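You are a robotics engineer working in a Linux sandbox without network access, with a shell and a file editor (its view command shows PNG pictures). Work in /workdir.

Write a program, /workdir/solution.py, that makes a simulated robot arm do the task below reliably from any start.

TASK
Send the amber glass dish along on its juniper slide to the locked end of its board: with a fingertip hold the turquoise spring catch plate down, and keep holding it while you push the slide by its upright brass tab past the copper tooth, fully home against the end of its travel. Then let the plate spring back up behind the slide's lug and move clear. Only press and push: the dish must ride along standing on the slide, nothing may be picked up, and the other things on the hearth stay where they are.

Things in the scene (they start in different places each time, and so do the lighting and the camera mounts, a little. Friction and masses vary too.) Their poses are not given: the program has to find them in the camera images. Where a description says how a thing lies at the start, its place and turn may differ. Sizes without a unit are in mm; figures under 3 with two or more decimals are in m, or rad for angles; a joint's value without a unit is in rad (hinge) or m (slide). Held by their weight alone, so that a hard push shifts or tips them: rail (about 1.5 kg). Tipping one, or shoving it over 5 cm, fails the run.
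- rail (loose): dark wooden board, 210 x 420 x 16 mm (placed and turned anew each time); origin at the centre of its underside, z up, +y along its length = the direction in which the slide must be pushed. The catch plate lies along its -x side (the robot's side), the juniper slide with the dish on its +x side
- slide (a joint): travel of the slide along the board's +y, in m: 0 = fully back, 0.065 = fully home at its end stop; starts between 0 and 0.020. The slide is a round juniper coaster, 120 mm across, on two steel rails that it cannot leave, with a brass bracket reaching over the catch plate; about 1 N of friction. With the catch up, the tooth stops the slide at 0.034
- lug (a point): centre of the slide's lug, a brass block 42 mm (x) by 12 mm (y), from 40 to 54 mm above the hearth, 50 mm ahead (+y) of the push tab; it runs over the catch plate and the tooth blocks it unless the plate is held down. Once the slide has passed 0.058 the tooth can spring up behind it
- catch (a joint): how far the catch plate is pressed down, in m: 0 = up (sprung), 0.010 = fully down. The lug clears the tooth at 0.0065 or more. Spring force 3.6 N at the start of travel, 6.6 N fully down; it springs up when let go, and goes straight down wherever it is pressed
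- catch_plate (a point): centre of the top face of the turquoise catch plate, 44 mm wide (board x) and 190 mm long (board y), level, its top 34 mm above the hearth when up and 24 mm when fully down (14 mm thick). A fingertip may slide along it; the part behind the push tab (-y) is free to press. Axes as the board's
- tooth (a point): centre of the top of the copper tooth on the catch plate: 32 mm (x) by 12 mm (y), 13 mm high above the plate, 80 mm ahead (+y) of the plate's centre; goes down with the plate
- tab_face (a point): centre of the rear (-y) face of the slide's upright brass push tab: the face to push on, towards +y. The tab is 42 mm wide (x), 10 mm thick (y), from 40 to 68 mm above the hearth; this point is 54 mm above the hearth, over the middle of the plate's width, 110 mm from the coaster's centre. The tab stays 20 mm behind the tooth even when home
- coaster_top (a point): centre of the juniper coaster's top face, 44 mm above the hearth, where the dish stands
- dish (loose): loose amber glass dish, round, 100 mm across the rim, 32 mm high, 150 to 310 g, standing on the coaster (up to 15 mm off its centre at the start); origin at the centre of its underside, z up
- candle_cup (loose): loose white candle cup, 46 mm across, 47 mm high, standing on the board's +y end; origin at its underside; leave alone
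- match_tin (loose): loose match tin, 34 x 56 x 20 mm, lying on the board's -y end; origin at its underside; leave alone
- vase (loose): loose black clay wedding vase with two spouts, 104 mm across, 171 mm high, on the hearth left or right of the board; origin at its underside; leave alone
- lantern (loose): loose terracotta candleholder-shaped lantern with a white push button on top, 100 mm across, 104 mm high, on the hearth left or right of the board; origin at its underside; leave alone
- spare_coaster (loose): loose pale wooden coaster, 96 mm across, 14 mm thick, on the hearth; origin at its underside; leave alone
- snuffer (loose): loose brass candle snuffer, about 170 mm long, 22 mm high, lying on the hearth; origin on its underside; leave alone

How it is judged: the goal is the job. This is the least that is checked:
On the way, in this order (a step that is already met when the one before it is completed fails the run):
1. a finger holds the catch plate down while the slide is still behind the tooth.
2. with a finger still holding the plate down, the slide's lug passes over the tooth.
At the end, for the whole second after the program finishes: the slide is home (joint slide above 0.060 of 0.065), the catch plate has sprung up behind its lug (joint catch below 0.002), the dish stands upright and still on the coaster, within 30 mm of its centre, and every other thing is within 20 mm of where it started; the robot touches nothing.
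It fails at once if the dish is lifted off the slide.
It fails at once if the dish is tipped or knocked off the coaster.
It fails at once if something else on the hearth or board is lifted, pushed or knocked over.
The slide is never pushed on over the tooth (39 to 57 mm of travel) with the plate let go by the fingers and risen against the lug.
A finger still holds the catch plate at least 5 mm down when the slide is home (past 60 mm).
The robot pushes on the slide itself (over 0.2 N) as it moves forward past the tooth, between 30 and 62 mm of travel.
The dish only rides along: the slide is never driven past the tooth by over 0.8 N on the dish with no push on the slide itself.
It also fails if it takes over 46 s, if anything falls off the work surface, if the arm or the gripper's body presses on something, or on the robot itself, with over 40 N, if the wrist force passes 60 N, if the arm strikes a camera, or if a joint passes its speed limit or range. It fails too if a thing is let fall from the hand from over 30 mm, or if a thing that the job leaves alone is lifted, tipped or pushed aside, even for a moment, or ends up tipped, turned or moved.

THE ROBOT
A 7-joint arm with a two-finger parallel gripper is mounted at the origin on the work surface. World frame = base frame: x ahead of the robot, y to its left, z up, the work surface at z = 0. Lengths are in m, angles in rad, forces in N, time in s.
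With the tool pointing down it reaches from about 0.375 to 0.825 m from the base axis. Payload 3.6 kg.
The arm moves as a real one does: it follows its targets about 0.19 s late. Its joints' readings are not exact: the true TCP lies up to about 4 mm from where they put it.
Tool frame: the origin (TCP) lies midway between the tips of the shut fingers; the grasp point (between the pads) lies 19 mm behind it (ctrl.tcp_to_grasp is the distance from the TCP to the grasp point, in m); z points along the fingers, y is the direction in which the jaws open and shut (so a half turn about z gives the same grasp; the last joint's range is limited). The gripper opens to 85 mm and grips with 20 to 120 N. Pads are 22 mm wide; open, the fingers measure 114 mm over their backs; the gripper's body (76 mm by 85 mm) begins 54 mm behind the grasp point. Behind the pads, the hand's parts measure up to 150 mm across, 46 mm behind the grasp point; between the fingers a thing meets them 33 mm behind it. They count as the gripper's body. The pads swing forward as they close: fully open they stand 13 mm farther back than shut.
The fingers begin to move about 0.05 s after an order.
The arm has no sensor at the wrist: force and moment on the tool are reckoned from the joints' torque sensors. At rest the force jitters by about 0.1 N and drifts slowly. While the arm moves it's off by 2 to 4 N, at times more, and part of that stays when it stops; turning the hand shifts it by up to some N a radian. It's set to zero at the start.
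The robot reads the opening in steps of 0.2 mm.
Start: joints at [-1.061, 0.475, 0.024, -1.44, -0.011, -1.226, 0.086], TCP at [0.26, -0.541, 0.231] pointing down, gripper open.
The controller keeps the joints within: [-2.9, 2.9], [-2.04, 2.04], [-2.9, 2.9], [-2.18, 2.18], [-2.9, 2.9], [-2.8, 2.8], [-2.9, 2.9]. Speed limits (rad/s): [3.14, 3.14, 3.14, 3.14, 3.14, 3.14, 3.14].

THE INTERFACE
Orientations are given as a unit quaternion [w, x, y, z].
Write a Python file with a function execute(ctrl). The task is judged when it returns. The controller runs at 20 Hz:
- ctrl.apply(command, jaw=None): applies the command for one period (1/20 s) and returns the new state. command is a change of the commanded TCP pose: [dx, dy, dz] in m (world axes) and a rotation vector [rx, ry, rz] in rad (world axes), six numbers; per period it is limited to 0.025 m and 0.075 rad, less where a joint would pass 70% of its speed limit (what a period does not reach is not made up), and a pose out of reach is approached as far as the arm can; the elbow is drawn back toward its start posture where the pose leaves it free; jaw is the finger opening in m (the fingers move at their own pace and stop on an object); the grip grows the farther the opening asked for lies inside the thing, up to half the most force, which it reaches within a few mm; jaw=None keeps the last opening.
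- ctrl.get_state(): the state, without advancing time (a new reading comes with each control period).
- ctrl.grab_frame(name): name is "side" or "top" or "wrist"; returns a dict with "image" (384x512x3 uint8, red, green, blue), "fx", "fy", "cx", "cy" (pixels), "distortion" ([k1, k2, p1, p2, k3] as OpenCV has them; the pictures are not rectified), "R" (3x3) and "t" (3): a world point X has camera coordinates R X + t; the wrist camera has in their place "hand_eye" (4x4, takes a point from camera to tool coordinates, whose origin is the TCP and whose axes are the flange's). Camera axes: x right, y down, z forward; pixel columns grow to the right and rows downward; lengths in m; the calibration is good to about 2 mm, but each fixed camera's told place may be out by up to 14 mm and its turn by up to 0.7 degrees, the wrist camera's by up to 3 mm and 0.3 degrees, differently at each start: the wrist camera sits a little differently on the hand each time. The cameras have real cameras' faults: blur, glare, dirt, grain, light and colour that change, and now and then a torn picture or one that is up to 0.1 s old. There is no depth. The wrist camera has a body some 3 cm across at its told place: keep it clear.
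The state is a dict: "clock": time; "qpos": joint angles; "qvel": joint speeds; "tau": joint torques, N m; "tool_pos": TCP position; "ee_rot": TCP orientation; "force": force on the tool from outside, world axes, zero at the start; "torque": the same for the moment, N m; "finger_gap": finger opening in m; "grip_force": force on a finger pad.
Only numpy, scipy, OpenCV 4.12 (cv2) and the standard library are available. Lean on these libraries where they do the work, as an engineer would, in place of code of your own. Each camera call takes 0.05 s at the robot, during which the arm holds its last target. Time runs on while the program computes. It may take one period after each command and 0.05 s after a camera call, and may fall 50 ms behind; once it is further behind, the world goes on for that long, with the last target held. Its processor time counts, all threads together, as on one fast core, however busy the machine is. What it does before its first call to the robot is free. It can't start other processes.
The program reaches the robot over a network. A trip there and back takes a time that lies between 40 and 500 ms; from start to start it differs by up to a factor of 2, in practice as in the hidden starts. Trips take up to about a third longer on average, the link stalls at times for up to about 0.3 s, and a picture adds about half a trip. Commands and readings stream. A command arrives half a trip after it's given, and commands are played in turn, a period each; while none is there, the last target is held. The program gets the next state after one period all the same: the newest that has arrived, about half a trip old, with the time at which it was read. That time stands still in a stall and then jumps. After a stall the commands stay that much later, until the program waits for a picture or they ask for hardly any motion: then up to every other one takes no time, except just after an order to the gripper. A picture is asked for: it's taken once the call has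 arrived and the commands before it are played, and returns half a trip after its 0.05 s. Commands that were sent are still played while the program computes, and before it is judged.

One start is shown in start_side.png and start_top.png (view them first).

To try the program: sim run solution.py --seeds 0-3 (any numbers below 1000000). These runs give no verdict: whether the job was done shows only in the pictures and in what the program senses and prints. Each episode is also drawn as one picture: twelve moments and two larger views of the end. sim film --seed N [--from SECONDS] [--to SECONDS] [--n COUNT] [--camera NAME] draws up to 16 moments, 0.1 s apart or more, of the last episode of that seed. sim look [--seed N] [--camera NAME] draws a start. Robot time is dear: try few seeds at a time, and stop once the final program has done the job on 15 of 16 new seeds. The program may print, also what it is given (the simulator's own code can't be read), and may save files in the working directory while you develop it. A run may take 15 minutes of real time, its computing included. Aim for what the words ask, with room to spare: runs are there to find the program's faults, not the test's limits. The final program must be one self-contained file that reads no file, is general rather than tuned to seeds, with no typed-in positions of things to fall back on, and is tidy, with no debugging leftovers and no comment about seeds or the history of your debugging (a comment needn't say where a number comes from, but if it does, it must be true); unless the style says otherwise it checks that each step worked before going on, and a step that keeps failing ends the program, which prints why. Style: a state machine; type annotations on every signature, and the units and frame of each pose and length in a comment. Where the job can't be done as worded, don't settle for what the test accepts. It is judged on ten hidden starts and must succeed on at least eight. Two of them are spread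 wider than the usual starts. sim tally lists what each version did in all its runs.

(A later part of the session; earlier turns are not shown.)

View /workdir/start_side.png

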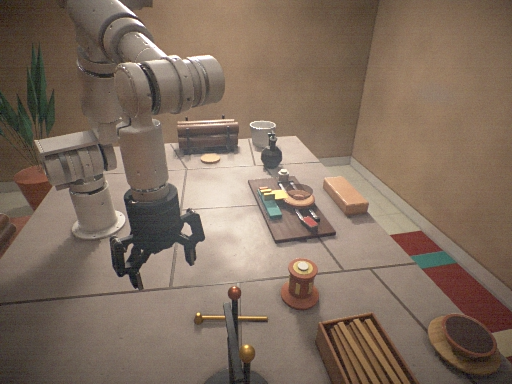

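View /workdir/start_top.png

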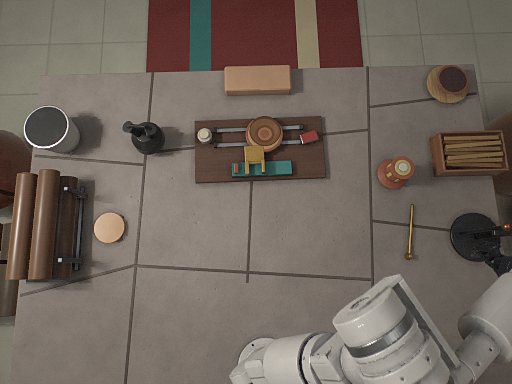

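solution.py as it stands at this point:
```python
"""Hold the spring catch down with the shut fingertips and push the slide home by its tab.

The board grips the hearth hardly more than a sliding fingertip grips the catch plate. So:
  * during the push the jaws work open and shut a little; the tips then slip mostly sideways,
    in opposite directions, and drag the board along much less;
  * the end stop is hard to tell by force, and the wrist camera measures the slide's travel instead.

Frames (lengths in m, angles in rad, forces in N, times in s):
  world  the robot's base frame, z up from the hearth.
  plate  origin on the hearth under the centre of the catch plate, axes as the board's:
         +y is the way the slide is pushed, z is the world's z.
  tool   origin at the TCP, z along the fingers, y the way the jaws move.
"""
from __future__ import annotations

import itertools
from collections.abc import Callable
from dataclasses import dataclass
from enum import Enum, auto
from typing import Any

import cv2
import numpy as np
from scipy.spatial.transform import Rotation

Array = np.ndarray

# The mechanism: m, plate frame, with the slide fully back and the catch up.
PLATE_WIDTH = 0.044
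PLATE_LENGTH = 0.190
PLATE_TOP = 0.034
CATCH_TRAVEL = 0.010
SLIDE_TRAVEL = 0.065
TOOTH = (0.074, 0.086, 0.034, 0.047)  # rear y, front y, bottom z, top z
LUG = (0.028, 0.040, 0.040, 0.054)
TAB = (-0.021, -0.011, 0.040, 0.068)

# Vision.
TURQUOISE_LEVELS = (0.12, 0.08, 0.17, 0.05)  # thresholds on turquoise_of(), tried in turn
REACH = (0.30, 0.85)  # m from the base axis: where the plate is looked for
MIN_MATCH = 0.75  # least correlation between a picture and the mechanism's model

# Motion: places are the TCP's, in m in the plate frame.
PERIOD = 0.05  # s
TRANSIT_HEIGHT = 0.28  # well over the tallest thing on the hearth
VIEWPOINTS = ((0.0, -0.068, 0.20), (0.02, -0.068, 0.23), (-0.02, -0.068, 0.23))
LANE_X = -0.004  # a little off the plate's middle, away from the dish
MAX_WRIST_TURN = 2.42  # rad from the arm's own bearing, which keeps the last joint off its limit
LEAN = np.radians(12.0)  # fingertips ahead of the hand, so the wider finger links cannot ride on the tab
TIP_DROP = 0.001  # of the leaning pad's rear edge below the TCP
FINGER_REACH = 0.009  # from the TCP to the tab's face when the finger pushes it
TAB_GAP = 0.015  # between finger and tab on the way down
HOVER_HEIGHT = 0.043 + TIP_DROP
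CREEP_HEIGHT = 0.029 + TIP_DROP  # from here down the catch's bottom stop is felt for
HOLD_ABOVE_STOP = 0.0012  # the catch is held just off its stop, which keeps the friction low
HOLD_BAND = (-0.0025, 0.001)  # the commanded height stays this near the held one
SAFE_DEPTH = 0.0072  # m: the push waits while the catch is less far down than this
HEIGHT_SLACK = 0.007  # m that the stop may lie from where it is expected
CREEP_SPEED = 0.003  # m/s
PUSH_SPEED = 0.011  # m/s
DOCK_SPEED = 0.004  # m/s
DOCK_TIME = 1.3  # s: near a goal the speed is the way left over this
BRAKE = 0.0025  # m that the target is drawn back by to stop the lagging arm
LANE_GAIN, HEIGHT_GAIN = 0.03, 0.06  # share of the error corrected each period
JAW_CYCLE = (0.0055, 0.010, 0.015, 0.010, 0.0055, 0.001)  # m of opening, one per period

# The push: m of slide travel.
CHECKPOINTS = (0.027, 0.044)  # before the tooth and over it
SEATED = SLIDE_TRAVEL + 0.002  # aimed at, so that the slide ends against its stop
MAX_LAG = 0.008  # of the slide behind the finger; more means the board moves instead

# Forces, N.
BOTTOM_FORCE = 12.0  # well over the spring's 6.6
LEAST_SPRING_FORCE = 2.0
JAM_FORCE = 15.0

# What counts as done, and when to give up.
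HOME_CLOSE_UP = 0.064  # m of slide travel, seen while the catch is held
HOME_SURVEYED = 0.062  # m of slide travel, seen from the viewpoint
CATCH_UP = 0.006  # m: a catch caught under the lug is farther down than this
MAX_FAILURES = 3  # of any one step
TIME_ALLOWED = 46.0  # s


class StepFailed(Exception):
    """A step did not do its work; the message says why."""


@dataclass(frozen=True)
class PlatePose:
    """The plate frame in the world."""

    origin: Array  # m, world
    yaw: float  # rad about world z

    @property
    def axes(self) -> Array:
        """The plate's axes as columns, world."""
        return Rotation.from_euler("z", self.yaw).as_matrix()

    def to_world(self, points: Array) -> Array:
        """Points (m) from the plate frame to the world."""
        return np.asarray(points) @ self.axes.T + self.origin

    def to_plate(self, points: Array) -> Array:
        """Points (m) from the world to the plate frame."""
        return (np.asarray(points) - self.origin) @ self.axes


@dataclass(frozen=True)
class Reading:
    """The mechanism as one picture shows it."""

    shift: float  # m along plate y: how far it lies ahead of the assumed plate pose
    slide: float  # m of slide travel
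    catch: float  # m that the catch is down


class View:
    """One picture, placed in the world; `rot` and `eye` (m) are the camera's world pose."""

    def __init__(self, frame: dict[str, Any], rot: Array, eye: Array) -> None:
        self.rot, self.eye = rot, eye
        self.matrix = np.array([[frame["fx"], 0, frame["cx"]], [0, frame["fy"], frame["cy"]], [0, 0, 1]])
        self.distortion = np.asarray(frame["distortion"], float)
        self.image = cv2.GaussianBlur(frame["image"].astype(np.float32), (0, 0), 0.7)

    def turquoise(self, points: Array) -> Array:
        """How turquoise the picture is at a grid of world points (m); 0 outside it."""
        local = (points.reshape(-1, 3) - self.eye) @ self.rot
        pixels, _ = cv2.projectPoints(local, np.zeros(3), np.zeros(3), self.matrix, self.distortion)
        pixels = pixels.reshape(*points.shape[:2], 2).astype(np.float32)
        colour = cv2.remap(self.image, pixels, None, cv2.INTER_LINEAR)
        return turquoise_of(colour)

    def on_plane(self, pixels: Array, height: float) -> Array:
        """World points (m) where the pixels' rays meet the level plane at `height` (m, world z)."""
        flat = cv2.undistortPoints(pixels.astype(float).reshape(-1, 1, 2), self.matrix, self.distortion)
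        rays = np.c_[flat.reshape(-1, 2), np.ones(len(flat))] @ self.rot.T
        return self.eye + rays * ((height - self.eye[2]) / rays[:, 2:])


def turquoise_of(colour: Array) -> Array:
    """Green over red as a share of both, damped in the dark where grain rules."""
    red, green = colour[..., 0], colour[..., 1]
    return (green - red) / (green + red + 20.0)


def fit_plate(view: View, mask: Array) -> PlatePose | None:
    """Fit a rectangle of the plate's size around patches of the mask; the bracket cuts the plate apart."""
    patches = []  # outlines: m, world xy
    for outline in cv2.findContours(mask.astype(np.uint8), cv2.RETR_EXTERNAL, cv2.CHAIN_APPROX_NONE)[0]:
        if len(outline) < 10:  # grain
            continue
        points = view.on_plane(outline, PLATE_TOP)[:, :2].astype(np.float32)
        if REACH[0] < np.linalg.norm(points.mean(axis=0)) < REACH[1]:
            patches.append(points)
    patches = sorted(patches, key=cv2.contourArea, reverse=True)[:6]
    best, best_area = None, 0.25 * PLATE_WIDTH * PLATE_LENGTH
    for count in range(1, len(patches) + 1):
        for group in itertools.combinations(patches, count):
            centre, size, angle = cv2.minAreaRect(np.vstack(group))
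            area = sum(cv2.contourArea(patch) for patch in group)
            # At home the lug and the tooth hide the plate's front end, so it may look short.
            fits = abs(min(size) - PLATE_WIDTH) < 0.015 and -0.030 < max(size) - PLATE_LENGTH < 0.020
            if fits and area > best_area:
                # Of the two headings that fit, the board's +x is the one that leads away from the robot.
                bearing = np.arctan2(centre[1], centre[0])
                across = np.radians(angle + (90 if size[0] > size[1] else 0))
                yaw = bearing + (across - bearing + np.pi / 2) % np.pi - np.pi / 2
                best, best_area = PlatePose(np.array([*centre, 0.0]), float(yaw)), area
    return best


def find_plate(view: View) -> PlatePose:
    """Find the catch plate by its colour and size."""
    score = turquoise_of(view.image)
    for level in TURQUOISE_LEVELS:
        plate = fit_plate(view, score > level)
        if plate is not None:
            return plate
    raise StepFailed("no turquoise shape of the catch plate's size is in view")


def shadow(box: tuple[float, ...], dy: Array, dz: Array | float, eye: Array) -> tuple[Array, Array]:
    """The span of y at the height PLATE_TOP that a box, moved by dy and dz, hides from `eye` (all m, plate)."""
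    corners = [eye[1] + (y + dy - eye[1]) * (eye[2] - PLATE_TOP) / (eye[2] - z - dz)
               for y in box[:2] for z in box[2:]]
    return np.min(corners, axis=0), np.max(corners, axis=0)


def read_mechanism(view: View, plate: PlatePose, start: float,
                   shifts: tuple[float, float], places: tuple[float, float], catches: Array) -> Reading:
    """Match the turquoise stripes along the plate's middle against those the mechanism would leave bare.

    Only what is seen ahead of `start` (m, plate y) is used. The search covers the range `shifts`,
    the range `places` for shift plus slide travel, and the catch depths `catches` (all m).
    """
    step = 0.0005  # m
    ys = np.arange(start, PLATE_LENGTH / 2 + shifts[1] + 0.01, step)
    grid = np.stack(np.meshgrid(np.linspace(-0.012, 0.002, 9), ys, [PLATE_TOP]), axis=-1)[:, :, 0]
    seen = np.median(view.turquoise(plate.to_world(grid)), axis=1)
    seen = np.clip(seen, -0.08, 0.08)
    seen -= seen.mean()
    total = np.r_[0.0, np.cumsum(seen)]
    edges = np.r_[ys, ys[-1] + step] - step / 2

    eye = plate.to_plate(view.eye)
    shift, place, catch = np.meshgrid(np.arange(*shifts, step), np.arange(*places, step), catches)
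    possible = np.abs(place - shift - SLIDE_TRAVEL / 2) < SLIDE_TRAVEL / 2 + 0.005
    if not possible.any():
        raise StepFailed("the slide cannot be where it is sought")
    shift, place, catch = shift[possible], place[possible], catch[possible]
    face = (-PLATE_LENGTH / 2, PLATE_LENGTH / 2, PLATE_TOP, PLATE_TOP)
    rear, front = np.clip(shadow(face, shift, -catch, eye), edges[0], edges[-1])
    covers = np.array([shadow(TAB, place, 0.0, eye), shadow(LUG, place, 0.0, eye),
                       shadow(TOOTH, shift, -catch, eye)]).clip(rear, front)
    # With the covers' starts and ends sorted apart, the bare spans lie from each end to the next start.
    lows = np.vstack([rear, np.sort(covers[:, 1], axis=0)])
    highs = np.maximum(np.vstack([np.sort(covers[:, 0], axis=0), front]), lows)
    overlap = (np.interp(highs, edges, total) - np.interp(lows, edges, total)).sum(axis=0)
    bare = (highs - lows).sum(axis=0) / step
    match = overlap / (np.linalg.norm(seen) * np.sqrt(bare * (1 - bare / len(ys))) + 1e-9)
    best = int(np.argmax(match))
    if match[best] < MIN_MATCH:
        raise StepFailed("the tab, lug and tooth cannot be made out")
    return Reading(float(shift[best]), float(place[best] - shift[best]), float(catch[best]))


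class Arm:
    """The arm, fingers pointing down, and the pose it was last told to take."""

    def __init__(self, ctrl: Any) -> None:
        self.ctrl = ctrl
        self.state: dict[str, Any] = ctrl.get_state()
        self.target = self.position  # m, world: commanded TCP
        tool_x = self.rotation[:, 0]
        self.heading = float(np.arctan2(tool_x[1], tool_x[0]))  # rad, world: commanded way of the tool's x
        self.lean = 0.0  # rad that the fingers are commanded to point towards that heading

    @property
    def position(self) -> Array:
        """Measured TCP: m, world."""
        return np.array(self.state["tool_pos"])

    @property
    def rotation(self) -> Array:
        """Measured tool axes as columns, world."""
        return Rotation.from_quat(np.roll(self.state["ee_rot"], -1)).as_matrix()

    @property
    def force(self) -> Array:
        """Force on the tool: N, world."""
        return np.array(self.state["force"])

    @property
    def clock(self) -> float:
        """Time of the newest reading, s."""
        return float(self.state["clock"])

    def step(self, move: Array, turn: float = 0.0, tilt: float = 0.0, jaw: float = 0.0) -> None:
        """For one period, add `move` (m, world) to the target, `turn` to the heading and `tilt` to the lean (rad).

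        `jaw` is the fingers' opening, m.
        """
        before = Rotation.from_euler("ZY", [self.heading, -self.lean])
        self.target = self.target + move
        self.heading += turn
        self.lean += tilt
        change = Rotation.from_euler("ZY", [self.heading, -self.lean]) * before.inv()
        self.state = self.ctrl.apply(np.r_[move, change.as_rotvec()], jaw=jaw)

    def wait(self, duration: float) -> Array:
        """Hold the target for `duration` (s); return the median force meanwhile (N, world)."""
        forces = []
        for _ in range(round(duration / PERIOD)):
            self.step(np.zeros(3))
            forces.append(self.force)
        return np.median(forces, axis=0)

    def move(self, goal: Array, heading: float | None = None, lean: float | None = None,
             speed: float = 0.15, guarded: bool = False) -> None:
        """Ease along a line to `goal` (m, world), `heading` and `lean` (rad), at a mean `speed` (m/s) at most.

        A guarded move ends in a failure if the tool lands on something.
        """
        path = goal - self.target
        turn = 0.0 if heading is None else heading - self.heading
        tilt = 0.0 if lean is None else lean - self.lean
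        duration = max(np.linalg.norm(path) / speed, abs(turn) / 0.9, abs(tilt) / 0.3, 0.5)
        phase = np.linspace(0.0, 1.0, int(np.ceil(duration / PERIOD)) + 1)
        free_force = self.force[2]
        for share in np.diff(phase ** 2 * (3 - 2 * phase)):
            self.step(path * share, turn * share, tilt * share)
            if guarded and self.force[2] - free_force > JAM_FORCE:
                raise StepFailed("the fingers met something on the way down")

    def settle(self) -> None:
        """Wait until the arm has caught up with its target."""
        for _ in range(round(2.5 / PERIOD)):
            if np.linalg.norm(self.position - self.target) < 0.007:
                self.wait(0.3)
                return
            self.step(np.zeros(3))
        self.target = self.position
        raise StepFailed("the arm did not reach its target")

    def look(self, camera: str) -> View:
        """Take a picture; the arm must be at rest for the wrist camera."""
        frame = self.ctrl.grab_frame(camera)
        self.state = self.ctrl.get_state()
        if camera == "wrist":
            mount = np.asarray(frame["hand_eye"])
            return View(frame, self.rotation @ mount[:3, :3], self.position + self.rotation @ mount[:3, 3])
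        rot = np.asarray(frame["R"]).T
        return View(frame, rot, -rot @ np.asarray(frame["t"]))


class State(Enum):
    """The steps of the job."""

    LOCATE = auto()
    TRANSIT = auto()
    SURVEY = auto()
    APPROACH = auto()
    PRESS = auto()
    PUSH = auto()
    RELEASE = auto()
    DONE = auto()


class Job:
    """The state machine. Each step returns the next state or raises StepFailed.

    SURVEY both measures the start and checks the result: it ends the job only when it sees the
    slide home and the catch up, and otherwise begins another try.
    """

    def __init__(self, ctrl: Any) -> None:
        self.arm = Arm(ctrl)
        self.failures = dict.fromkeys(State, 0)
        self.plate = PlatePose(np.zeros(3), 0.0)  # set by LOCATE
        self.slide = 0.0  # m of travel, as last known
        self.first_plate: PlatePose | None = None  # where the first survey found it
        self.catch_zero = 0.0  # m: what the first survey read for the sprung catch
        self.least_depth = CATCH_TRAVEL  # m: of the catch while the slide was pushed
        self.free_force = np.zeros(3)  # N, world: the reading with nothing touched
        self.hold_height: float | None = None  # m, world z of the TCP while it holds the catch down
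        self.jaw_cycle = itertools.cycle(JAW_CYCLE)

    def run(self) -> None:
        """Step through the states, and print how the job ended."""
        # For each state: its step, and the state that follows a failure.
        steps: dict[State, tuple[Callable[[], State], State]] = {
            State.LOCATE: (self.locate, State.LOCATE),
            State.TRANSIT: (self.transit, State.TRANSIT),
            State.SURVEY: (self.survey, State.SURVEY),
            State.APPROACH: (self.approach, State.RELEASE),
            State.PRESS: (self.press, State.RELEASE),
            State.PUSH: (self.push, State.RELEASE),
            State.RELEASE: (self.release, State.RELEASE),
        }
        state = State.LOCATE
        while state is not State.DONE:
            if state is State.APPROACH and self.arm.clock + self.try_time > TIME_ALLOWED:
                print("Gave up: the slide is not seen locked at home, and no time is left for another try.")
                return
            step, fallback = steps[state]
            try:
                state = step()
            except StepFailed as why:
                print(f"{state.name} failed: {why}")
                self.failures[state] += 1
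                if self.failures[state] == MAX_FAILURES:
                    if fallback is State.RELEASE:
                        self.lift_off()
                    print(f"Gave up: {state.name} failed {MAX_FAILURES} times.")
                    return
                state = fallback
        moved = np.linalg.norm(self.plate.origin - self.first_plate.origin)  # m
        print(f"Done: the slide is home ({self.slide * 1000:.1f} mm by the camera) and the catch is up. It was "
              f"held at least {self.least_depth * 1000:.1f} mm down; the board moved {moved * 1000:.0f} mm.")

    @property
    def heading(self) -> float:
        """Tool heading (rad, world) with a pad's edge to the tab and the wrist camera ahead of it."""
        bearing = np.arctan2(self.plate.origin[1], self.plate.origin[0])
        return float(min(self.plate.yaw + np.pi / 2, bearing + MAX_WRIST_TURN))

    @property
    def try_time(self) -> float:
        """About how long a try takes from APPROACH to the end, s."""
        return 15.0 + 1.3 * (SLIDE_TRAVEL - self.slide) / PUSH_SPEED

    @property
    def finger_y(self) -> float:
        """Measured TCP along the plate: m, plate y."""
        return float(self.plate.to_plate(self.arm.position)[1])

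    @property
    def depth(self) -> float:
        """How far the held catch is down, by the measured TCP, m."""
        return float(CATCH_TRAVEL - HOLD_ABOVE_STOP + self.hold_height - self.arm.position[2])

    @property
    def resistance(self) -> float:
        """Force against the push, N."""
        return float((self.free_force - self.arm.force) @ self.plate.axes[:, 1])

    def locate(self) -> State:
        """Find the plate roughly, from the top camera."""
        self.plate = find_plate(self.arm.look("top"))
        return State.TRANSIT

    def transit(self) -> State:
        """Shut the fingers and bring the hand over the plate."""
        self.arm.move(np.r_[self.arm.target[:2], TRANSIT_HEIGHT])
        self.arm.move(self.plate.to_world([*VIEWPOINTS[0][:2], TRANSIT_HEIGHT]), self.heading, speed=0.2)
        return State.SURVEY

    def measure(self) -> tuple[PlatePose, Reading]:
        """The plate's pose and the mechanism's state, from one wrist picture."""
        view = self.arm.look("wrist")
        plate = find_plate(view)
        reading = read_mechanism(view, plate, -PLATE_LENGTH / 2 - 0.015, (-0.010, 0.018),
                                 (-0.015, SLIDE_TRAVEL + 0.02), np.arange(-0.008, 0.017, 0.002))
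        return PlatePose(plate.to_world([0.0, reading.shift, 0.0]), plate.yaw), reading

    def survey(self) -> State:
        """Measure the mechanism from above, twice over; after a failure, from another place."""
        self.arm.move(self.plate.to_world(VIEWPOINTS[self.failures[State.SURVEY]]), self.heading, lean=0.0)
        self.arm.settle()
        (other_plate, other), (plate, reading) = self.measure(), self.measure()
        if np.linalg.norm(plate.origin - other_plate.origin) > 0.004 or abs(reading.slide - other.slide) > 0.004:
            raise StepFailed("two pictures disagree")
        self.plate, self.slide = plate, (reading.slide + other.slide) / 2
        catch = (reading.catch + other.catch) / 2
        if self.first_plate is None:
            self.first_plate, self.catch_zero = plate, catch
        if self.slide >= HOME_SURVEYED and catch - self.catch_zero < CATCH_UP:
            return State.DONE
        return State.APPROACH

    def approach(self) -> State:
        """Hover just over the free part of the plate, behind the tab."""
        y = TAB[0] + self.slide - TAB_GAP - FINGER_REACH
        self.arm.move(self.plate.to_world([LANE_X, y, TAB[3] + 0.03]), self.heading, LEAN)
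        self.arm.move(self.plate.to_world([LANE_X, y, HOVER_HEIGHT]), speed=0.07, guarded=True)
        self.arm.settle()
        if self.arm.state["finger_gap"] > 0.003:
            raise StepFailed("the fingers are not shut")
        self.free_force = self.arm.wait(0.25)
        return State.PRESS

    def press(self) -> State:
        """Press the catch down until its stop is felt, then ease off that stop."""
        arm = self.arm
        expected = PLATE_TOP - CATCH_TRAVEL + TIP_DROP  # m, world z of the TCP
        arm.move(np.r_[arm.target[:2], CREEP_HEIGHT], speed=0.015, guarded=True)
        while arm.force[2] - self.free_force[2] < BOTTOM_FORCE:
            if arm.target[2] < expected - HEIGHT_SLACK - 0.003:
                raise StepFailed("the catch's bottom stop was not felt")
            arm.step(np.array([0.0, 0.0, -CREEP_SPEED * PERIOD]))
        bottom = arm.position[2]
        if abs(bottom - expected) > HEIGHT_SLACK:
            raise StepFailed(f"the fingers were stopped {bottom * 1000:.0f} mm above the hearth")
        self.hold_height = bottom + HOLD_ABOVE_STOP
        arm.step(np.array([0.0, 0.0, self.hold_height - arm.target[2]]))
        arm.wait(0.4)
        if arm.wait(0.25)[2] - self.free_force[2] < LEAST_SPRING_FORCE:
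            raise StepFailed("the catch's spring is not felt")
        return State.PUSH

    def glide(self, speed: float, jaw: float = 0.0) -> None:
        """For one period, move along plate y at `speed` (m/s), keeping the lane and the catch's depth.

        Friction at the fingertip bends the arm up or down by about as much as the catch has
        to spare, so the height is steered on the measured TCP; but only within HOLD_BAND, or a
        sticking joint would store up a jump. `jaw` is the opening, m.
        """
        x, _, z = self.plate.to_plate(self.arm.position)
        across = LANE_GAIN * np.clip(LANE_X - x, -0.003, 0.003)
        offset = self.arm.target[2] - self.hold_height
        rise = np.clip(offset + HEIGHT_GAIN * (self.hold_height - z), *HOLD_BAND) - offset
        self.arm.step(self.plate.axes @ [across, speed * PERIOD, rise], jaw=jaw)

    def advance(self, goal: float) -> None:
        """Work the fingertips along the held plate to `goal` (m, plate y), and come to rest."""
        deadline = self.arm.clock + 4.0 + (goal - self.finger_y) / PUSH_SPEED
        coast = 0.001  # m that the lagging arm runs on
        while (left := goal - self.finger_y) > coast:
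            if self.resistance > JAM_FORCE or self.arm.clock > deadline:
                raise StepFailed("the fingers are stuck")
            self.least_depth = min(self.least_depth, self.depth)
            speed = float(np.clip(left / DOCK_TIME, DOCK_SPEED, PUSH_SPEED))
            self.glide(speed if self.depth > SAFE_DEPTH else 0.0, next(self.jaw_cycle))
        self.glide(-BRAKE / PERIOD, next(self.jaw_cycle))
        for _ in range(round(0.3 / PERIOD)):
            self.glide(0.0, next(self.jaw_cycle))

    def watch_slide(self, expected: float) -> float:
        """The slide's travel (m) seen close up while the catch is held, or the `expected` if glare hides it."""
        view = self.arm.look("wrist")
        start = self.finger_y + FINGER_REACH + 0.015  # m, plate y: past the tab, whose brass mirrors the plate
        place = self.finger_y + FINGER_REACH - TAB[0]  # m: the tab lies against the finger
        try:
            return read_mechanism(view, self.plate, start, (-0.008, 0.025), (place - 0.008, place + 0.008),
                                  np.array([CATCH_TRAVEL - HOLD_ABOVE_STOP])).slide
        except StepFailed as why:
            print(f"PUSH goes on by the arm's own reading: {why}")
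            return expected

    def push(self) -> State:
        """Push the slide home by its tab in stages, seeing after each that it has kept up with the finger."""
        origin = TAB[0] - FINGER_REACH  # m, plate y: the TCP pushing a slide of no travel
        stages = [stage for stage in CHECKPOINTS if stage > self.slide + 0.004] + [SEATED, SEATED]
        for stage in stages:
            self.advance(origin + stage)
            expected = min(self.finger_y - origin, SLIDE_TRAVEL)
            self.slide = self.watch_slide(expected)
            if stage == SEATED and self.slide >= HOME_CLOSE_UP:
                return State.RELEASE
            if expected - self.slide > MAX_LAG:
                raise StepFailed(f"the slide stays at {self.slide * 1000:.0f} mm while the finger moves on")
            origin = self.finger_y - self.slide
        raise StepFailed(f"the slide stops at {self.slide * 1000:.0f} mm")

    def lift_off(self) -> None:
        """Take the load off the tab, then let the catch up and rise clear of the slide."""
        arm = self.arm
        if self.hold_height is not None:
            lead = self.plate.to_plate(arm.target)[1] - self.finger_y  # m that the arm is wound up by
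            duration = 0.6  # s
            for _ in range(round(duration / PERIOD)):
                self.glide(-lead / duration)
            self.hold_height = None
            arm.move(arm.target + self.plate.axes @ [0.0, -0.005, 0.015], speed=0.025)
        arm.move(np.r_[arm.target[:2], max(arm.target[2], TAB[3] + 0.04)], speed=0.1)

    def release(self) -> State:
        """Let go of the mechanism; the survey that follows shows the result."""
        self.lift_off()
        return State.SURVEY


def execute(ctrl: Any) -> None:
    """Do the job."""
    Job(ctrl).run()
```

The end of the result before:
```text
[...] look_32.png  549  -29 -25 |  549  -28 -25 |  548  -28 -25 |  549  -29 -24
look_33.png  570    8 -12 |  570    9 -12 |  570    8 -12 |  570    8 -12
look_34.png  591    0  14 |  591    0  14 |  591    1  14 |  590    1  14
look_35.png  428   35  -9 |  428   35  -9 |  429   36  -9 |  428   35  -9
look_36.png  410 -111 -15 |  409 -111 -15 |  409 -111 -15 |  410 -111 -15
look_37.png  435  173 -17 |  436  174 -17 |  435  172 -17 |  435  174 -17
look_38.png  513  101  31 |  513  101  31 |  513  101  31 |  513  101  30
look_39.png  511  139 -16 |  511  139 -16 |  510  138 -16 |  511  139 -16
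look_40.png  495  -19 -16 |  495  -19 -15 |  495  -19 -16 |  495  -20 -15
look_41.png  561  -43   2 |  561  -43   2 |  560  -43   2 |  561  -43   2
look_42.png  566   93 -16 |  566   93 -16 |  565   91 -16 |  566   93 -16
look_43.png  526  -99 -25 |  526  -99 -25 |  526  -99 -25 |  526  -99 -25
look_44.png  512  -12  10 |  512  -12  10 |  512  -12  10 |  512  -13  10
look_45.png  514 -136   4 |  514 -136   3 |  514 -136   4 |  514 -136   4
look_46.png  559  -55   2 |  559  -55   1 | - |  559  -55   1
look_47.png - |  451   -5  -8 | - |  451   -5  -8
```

```bash
cd /workdir; python3 -c "
import cv2,numpy as np
from solution import turquoise_of
o=[];m=[]
for k in (12,21,47,19):
    a=cv2.imread(f'pics/look_{k}.png')[90:250,130:330];t=turquoise_of(cv2.GaussianBlur(a[...,::-1].astype(np.float32),(0,0),.7))
    g=cv2.cvtColor(np.uint8(np.clip(t*500+80,0,255)),cv2.COLOR_GRAY2BGR);g[t>.12,2]=0;o.append(a);m.append(g);print(np.percentile(t,[50,98,99.5]))
cv2.imwrite('z.png',cv2.resize(cv2.vconcat([cv2.hconcat(o),cv2.hconcat(m)]),None,fx=2,fy=2))"
```

View /workdir/z.png

```text
[-0.01892633  0.03543537  0.14895148]
[-0.05980494 -0.00510354  0.16229169]
[0.         0.05135429 0.20583319]
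[-0.00455586  0.09384204  0.18742123]
```

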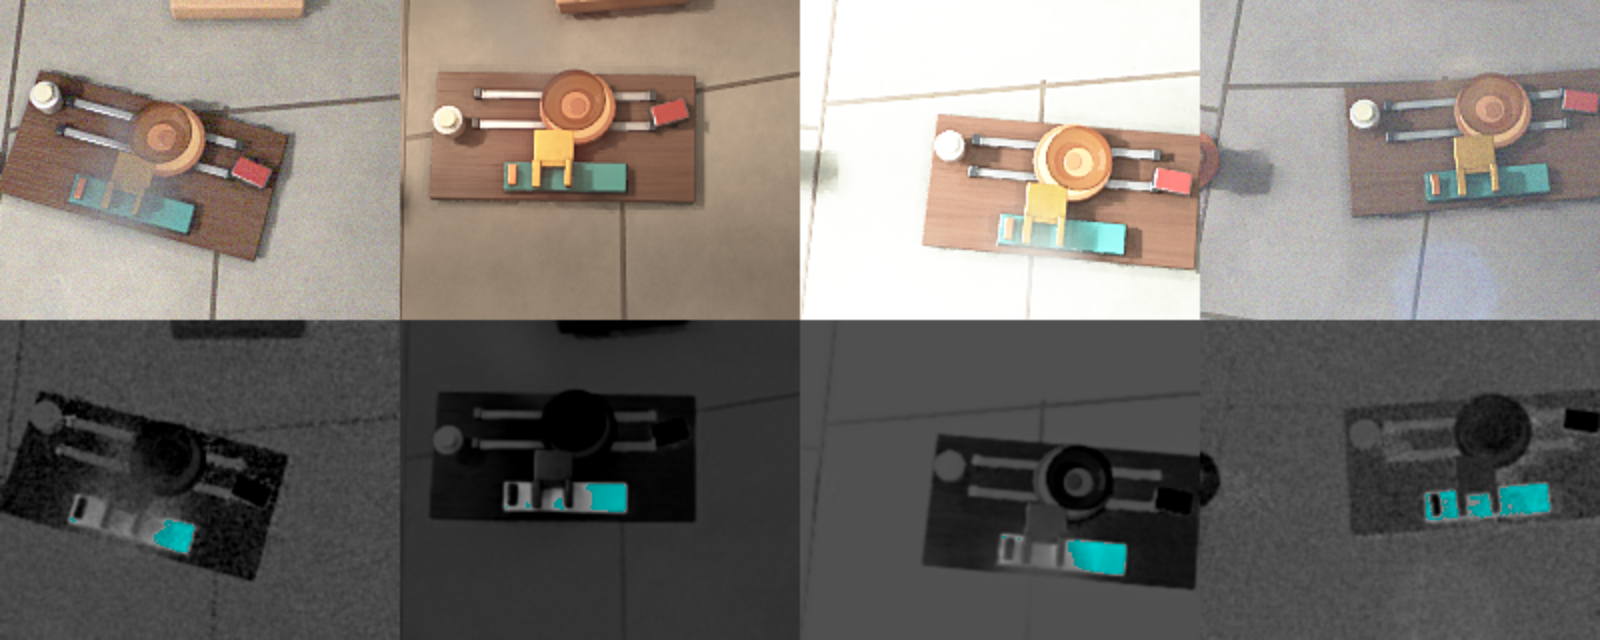

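```bash
cd /workdir; sed -i 's/(0.12, 0.08, 0.17, 0.05)/(0.12, 0.08, 0.17, 0.05, 0.03)/; s/(0.02, -0.068, 0.23), (-0.02, -0.068, 0.23)/(-0.045, -0.068, 0.23), (0.045, -0.068, 0.23)/' solution.py; sim run solution.py --seeds 100-107
```

```text
seed 100: ran (28.6 s, 0.06 s of it while the program computed)
  peaks (forces smoothed over 0.04 s; joint_speed as a share of its limit): {'wrist_N': 14.56, 'joint_speed': 0.18}
  printed:
    Done: the slide is home (64.8 mm by the camera) and the catch is up. It was held at least 8.1 mm down; the board moved 2 mm.
seed 101: ran (30.65 s, 0.07 s of it while the program computed)
  peaks (forces smoothed over 0.04 s; joint_speed as a share of its limit): {'wrist_N': 17.74, 'joint_speed': 0.29}
  printed:
    Done: the slide is home (65.3 mm by the camera) and the catch is up. It was held at least 9.5 mm down; the board moved 1 mm.
seed 102: ran (28.73 s, 0.11 s of it while the program computed)
  peaks (forces smoothed over 0.04 s; joint_speed as a share of its limit): {'wrist_N': 16.47, 'joint_speed': 0.22}
  printed:
    Done: the slide is home (66.0 mm by the camera) and the catch is up. It was held at least 7.6 mm down; the board moved 2 mm.
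seed 103: ran (29.41 s)
  peaks (forces smoothed over 0.04 s; joint_speed as a share of its limit): {'wrist_N': 14.65, 'joint_speed': 0.29}
  printed:
    Done: the slide is home (64.8 mm by the camera) and the catch is up. It was held at least 9.5 mm down; the board moved 4 mm.
seed 104: ran (28.87 s)
  peaks (forces smoothed over 0.04 s; joint_speed as a share of its limit): {'wrist_N': 17.91, 'joint_speed': 0.21}
  printed:
    Done: the slide is home (63.5 mm by the camera) and the catch is up. It was held at least 8.4 mm down; the board moved 4 mm.
seed 105: ran (29.88 s)
  peaks (forces smoothed over 0.04 s; joint_speed as a share of its limit): {'wrist_N': 13.98, 'joint_speed': 0.23}
  printed:
    Done: the slide is home (63.5 mm by the camera) and the catch is up. It was held at least 9.4 mm down; the board moved 3 mm.
seed 106: ran (27.79 s, 0.06 s of it while the program computed)
  peaks (forces smoothed over 0.04 s; joint_speed as a share of its limit): {'wrist_N': 15.4, 'joint_speed': 0.25}
  printed:
    Done: the slide is home (64.5 mm by the camera) and the catch is up. It was held at least 8.1 mm down; the board moved 2 mm.
seed 107: ran (29.41 s, 0.05 s of it while the program computed)
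  peaks (forces smoothed over 0.04 s; joint_speed as a share of its limit): {'wrist_N': 15.07, 'joint_speed': 0.29}
  printed:
    Done: the slide is home (64.8 mm by the camera) and the catch is up. It was held at least 9.5 mm down; the board moved 2 mm.
seed 100 drawn, picture: /workdir/pics/film_29_100.png
seed 101 drawn, picture: /workdir/pics/film_29_101.png
seed 102 drawn, picture: /workdir/pics/film_29_102.png
seed 103 drawn, picture: /workdir/pics/film_29_103.png
seed 104 drawn, picture: /workdir/pics/film_29_104.png
seed 105 drawn, picture: /workdir/pics/film_29_105.png
seed 106 drawn, picture: /workdir/pics/film_29_106.png
seed 107 drawn, picture: /workdir/pics/film_29_107.png
8 run
```

```bash
cd /workdir; cat > ends.py <<'E'
import cv2,glob,sys
o=[]
for s in range(int(sys.argv[1]),int(sys.argv[2])+1):
    a=cv2.imread(glob.glob(f'pics/film_*_{s}.png')[0])
    side=cv2.vconcat([a[0:225,0:300],a[450:675,900:1200]])
    o.append(cv2.hconcat([a[675:1125,150:560],side]))
cv2.imwrite('z.png',cv2.vconcat([cv2.hconcat(o[k:k+2]) for k in range(0,len(o),2)]))
E
python3 ends.py 100 107
```

View /workdir/z.png

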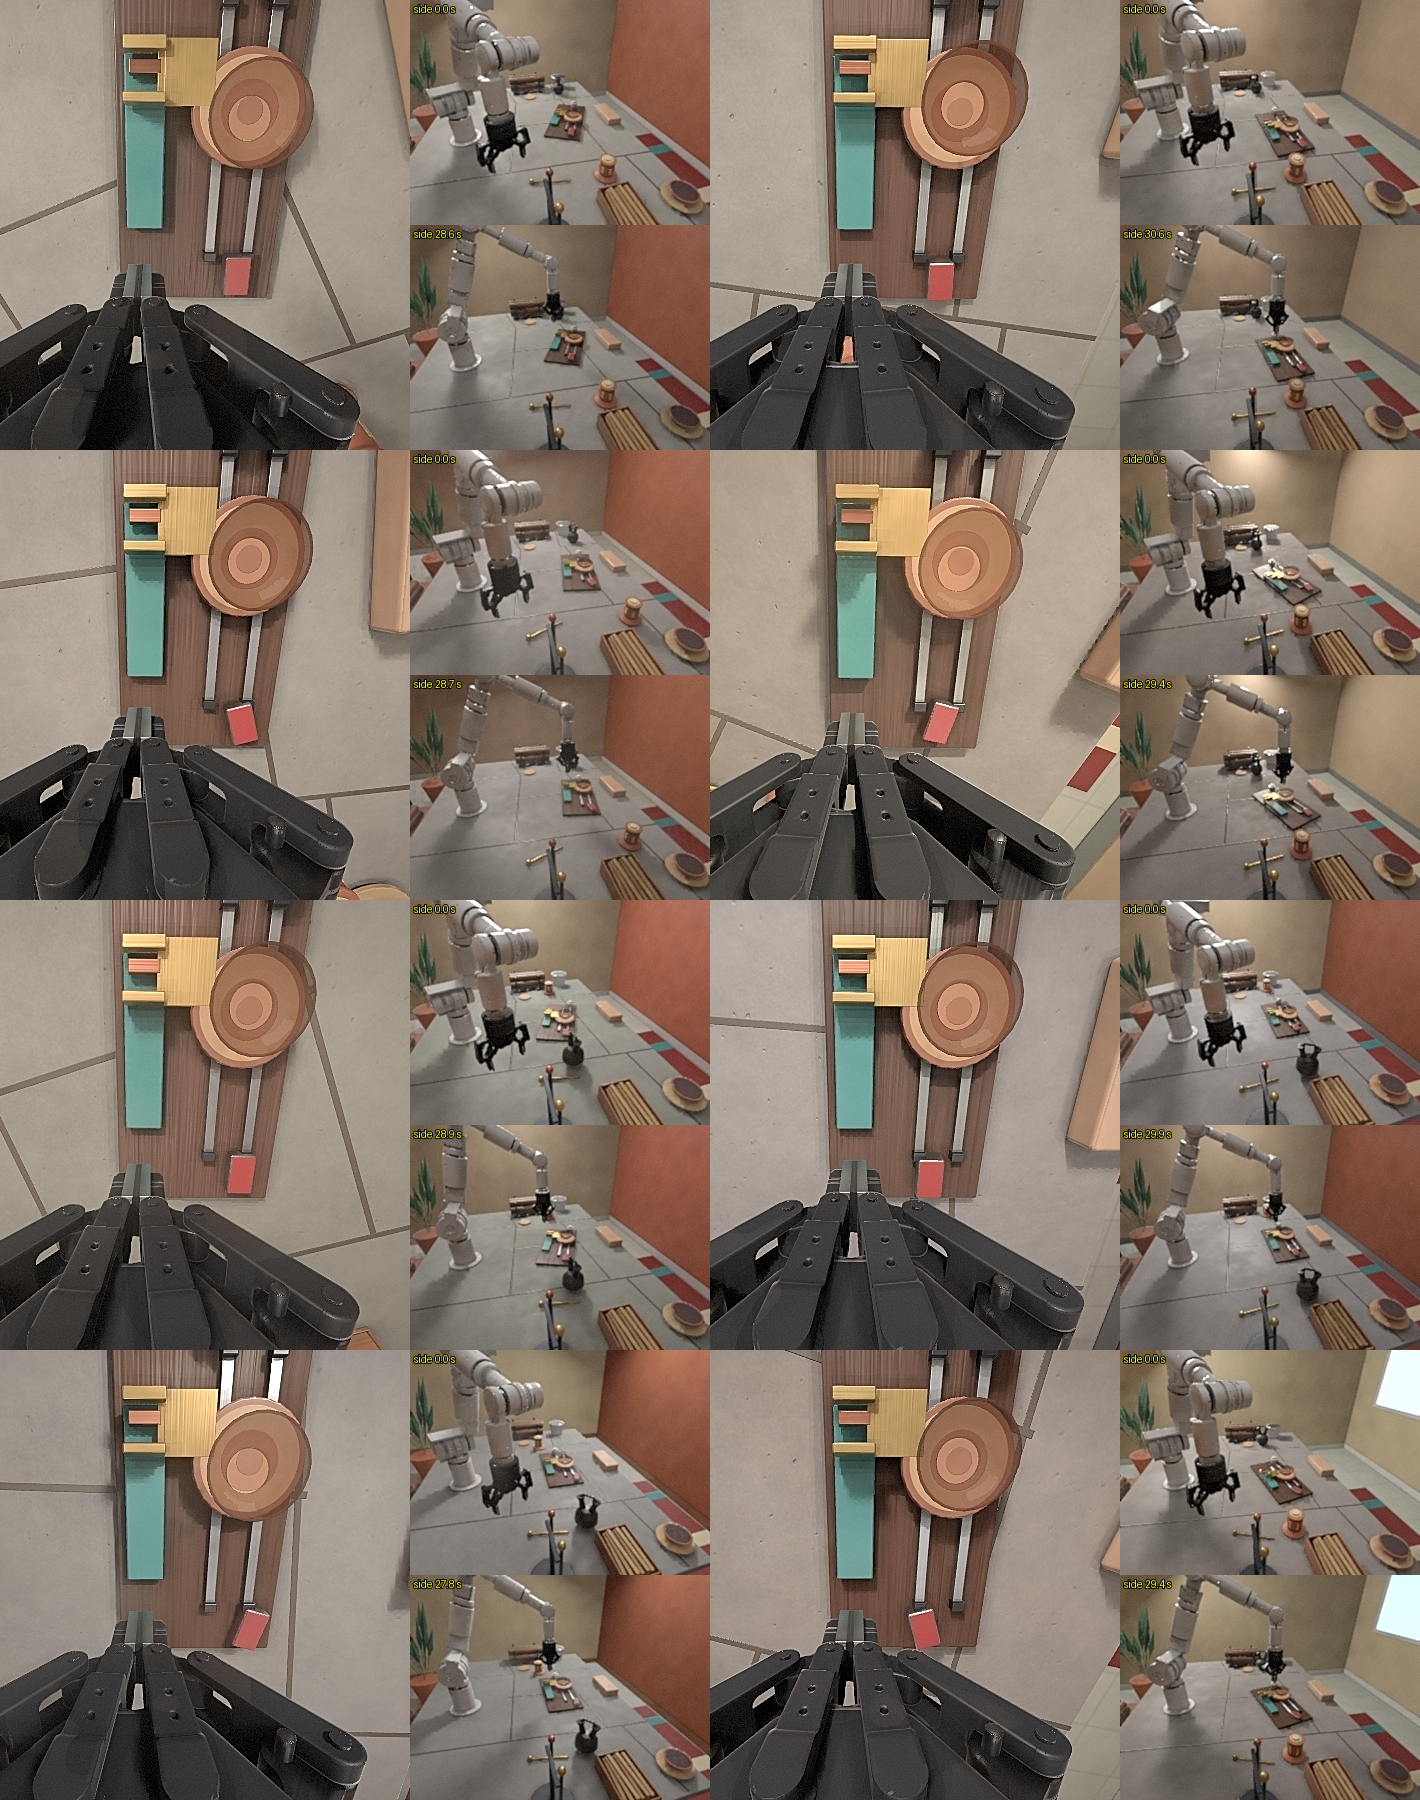

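```bash
cd /workdir; sim run solution.py --seeds 204,209,213,219,228,229,230,239; sed -i 's/range(int(sys.argv\[1\]),int(sys.argv\[2\])+1)/sys.argv[1:]/' ends.py; python3 ends.py 204 209 213 219 228 229 230 239; sim tally
```

View /workdir/z.png

```text
seed 204: ran (30.03 s, 0.06 s of it while the program computed)
  peaks (forces smoothed over 0.04 s; joint_speed as a share of its limit): {'wrist_N': 18.18, 'joint_speed': 0.2}
  printed:
    Done: the slide is home (64.3 mm by the camera) and the catch is up. It was held at least 7.9 mm down; the board moved 0 mm.
seed 209: ran (29.93 s, 0.07 s of it while the program computed)
  peaks (forces smoothed over 0.04 s; joint_speed as a share of its limit): {'wrist_N': 17.56, 'joint_speed': 0.21}
  printed:
    Done: the slide is home (64.3 mm by the camera) and the catch is up. It was held at least 7.9 mm down; the board moved 1 mm.
seed 213: ran (29.88 s, 0.06 s of it while the program computed)
  peaks (forces smoothed over 0.04 s; joint_speed as a share of its limit): {'wrist_N': 14.32, 'joint_speed': 0.18}
  printed:
    Done: the slide is home (64.3 mm by the camera) and the catch is up. It was held at least 7.9 mm down; the board moved 2 mm.
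seed 219: ran (30.83 s, 0.07 s of it while the program computed)
  peaks (forces smoothed over 0.04 s; joint_speed as a share of its limit): {'wrist_N': 16.32, 'joint_speed': 0.3}
  printed:
    Done: the slide is home (64.8 mm by the camera) and the catch is up. It was held at least 9.4 mm down; the board moved 5 mm.
seed 228: ran (31.13 s)
  peaks (forces smoothed over 0.04 s; joint_speed as a share of its limit): {'wrist_N': 17.64, 'joint_speed': 0.3}
  printed:
    Done: the slide is home (64.5 mm by the camera) and the catch is up. It was held at least 9.5 mm down; the board moved 17 mm.
seed 229: ran (30.54 s)
  peaks (forces smoothed over 0.04 s; joint_speed as a share of its limit): {'wrist_N': 14.49, 'joint_speed': 0.22}
  printed:
    SURVEY failed: two pictures disagree
    Done: the slide is home (63.3 mm by the camera) and the catch is up. It was held at least 8.3 mm down; the board moved 2 mm.
seed 230: ran (30.12 s)
  peaks (forces smoothed over 0.04 s; joint_speed as a share of its limit): {'wrist_N': 17.15, 'joint_speed': 0.24}
  printed:
    Done: the slide is home (64.0 mm by the camera) and the catch is up. It was held at least 9.4 mm down; the board moved 4 mm.
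seed 239: ran (28.92 s)
  peaks (forces smoothed over 0.04 s; joint_speed as a share of its limit): {'wrist_N': 23.58, 'joint_speed': 0.26}
  printed:
    Done: the slide is home (65.8 mm by the camera) and the catch is up. It was held at least 8.4 mm down; the board moved 6 mm.
seed 204 drawn, picture: /workdir/pics/film_37_204.png
seed 209 drawn, picture: /workdir/pics/film_37_209.png
seed 213 drawn, picture: /workdir/pics/film_37_213.png
seed 219 drawn, picture: /workdir/pics/film_37_219.png
seed 228 drawn, picture: /workdir/pics/film_37_228.png
seed 229 drawn, picture: /workdir/pics/film_37_229.png
seed 230 drawn, picture: /workdir/pics/film_37_230.png
seed 239 drawn, picture: /workdir/pics/film_37_239.png
8 run
version 1, probe.py: 1 runs, on seeds 1; peak wrist force 1 N, highest fall 0 mm, largest shift of a thing to be left alone 0 mm
version 2, dev.py: 1 runs, on seeds 2; peak wrist force 30 N, highest fall 0 mm, largest shift of a thing to be left alone 0 mm
version 3, dev.py: 2 runs, on seeds 3-4; peak wrist force 17 N, highest fall 0 mm, largest shift of a thing to be left alone 12 mm
version 4, dev.py: 2 runs, on seeds 5-6; peak wrist force 18 N, highest fall 0 mm, largest shift of a thing to be left alone 77 mm
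version 5, dev.py: 1 runs, on seeds 3; peak wrist force 17 N, highest fall 0 mm, largest shift of a thing to be left alone 3 mm
version 6, dev.py: 1 runs, on seeds 5; peak wrist force 18 N, highest fall 0 mm, largest shift of a thing to be left alone 4 mm
version 7, dev.py: 4 runs, on seeds 5,7-9; peak wrist force 24 N, highest fall 0 mm, largest shift of a thing to be left alone 7 mm
version 8, dev.py: 3 runs, on seeds 5,8,10; peak wrist force 19 N, highest fall 0 mm, largest shift of a thing to be left alone 6 mm
version 9, dev.py: 4 runs, on seeds 8,11-13; peak wrist force 18 N, highest fall 0 mm, largest shift of a thing to be left alone 5 mm
version 10, dev.py: 2 runs, on seeds 8,13; peak wrist force 18 N, highest fall 0 mm, largest shift of a thing to be left alone 5 mm
version 11, solution.py as it stands: 16 runs, on seeds 100-107,204,209,213,219,228-230,239; peak wrist force 24 N, highest fall 0 mm, largest shift of a thing to be left alone 22 mm
```

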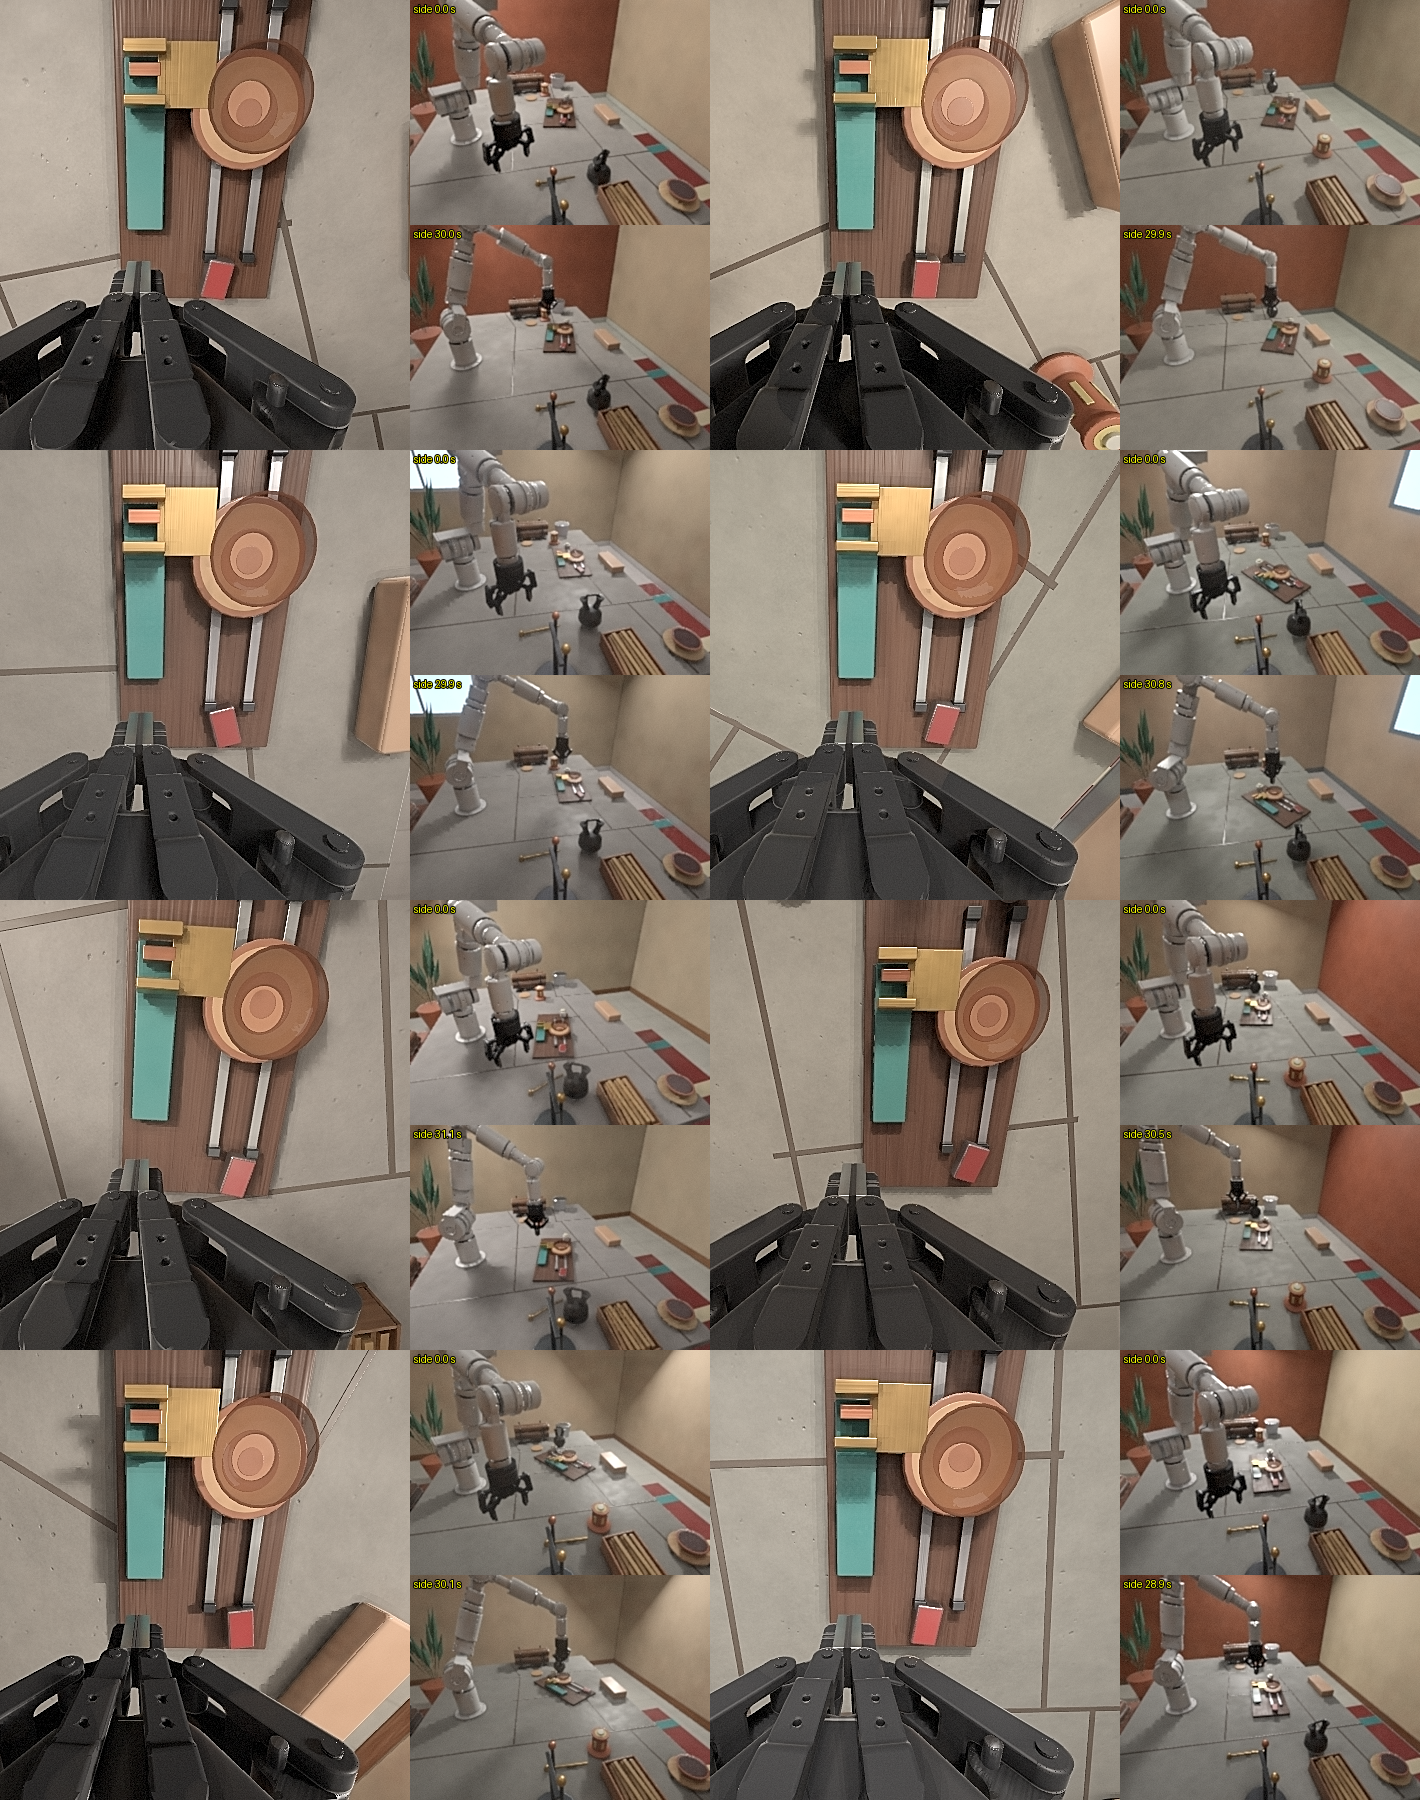

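```bash
cd /workdir; f=$(sim film --seed 228 --from 11.5 --to 26.5 --n 16 --camera wrist | awk '{print $2}'); cp $f z.png; mkdir -p scratch; mv an.py dev.py exp*.py logger.py part_vision.py probe.py t[0-9].py tmpsol.py v*.py ends.py looks.txt data scratch/; ls; awk 'length>120' solution.py | wc -l
```

View /workdir/z.png

```text
pics
scratch
solution.py
start_side.png
start_top.png
z.png
0
```

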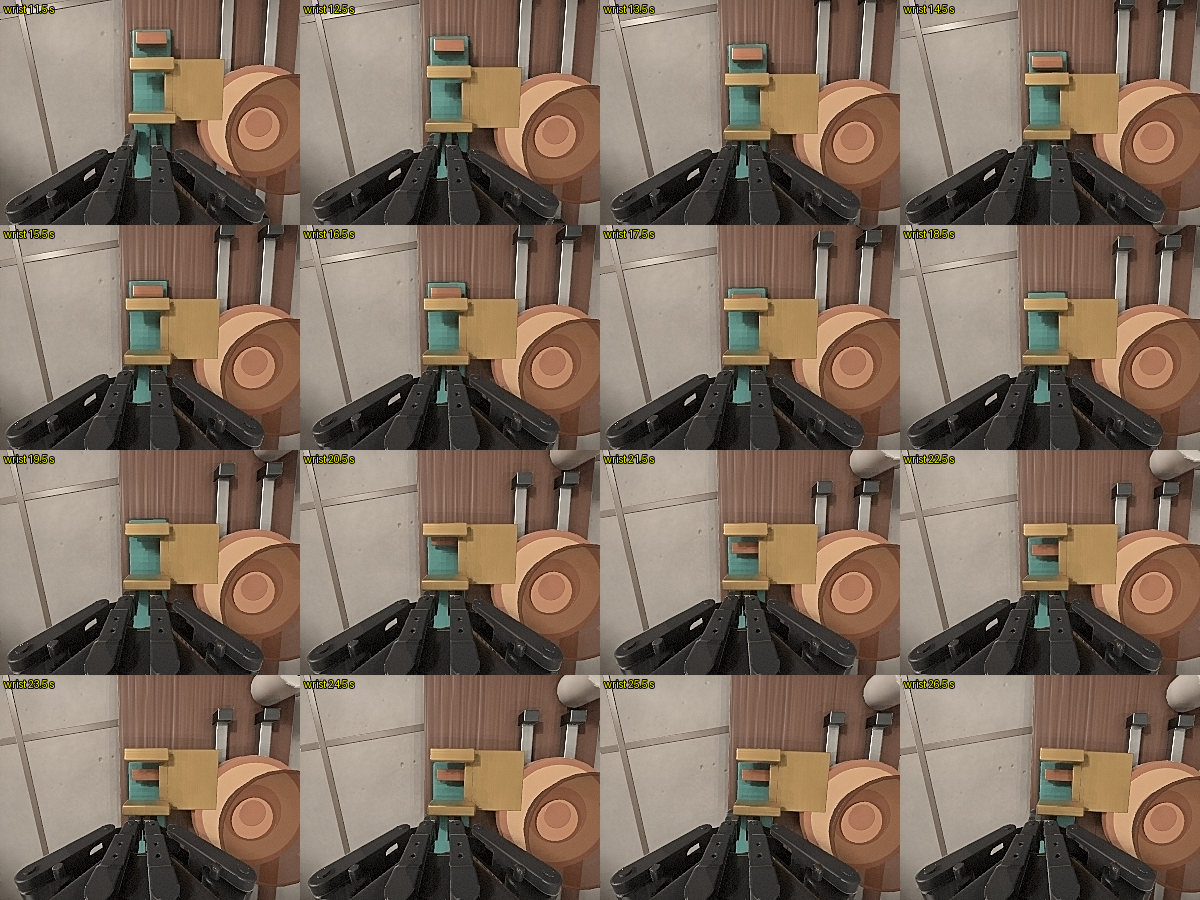

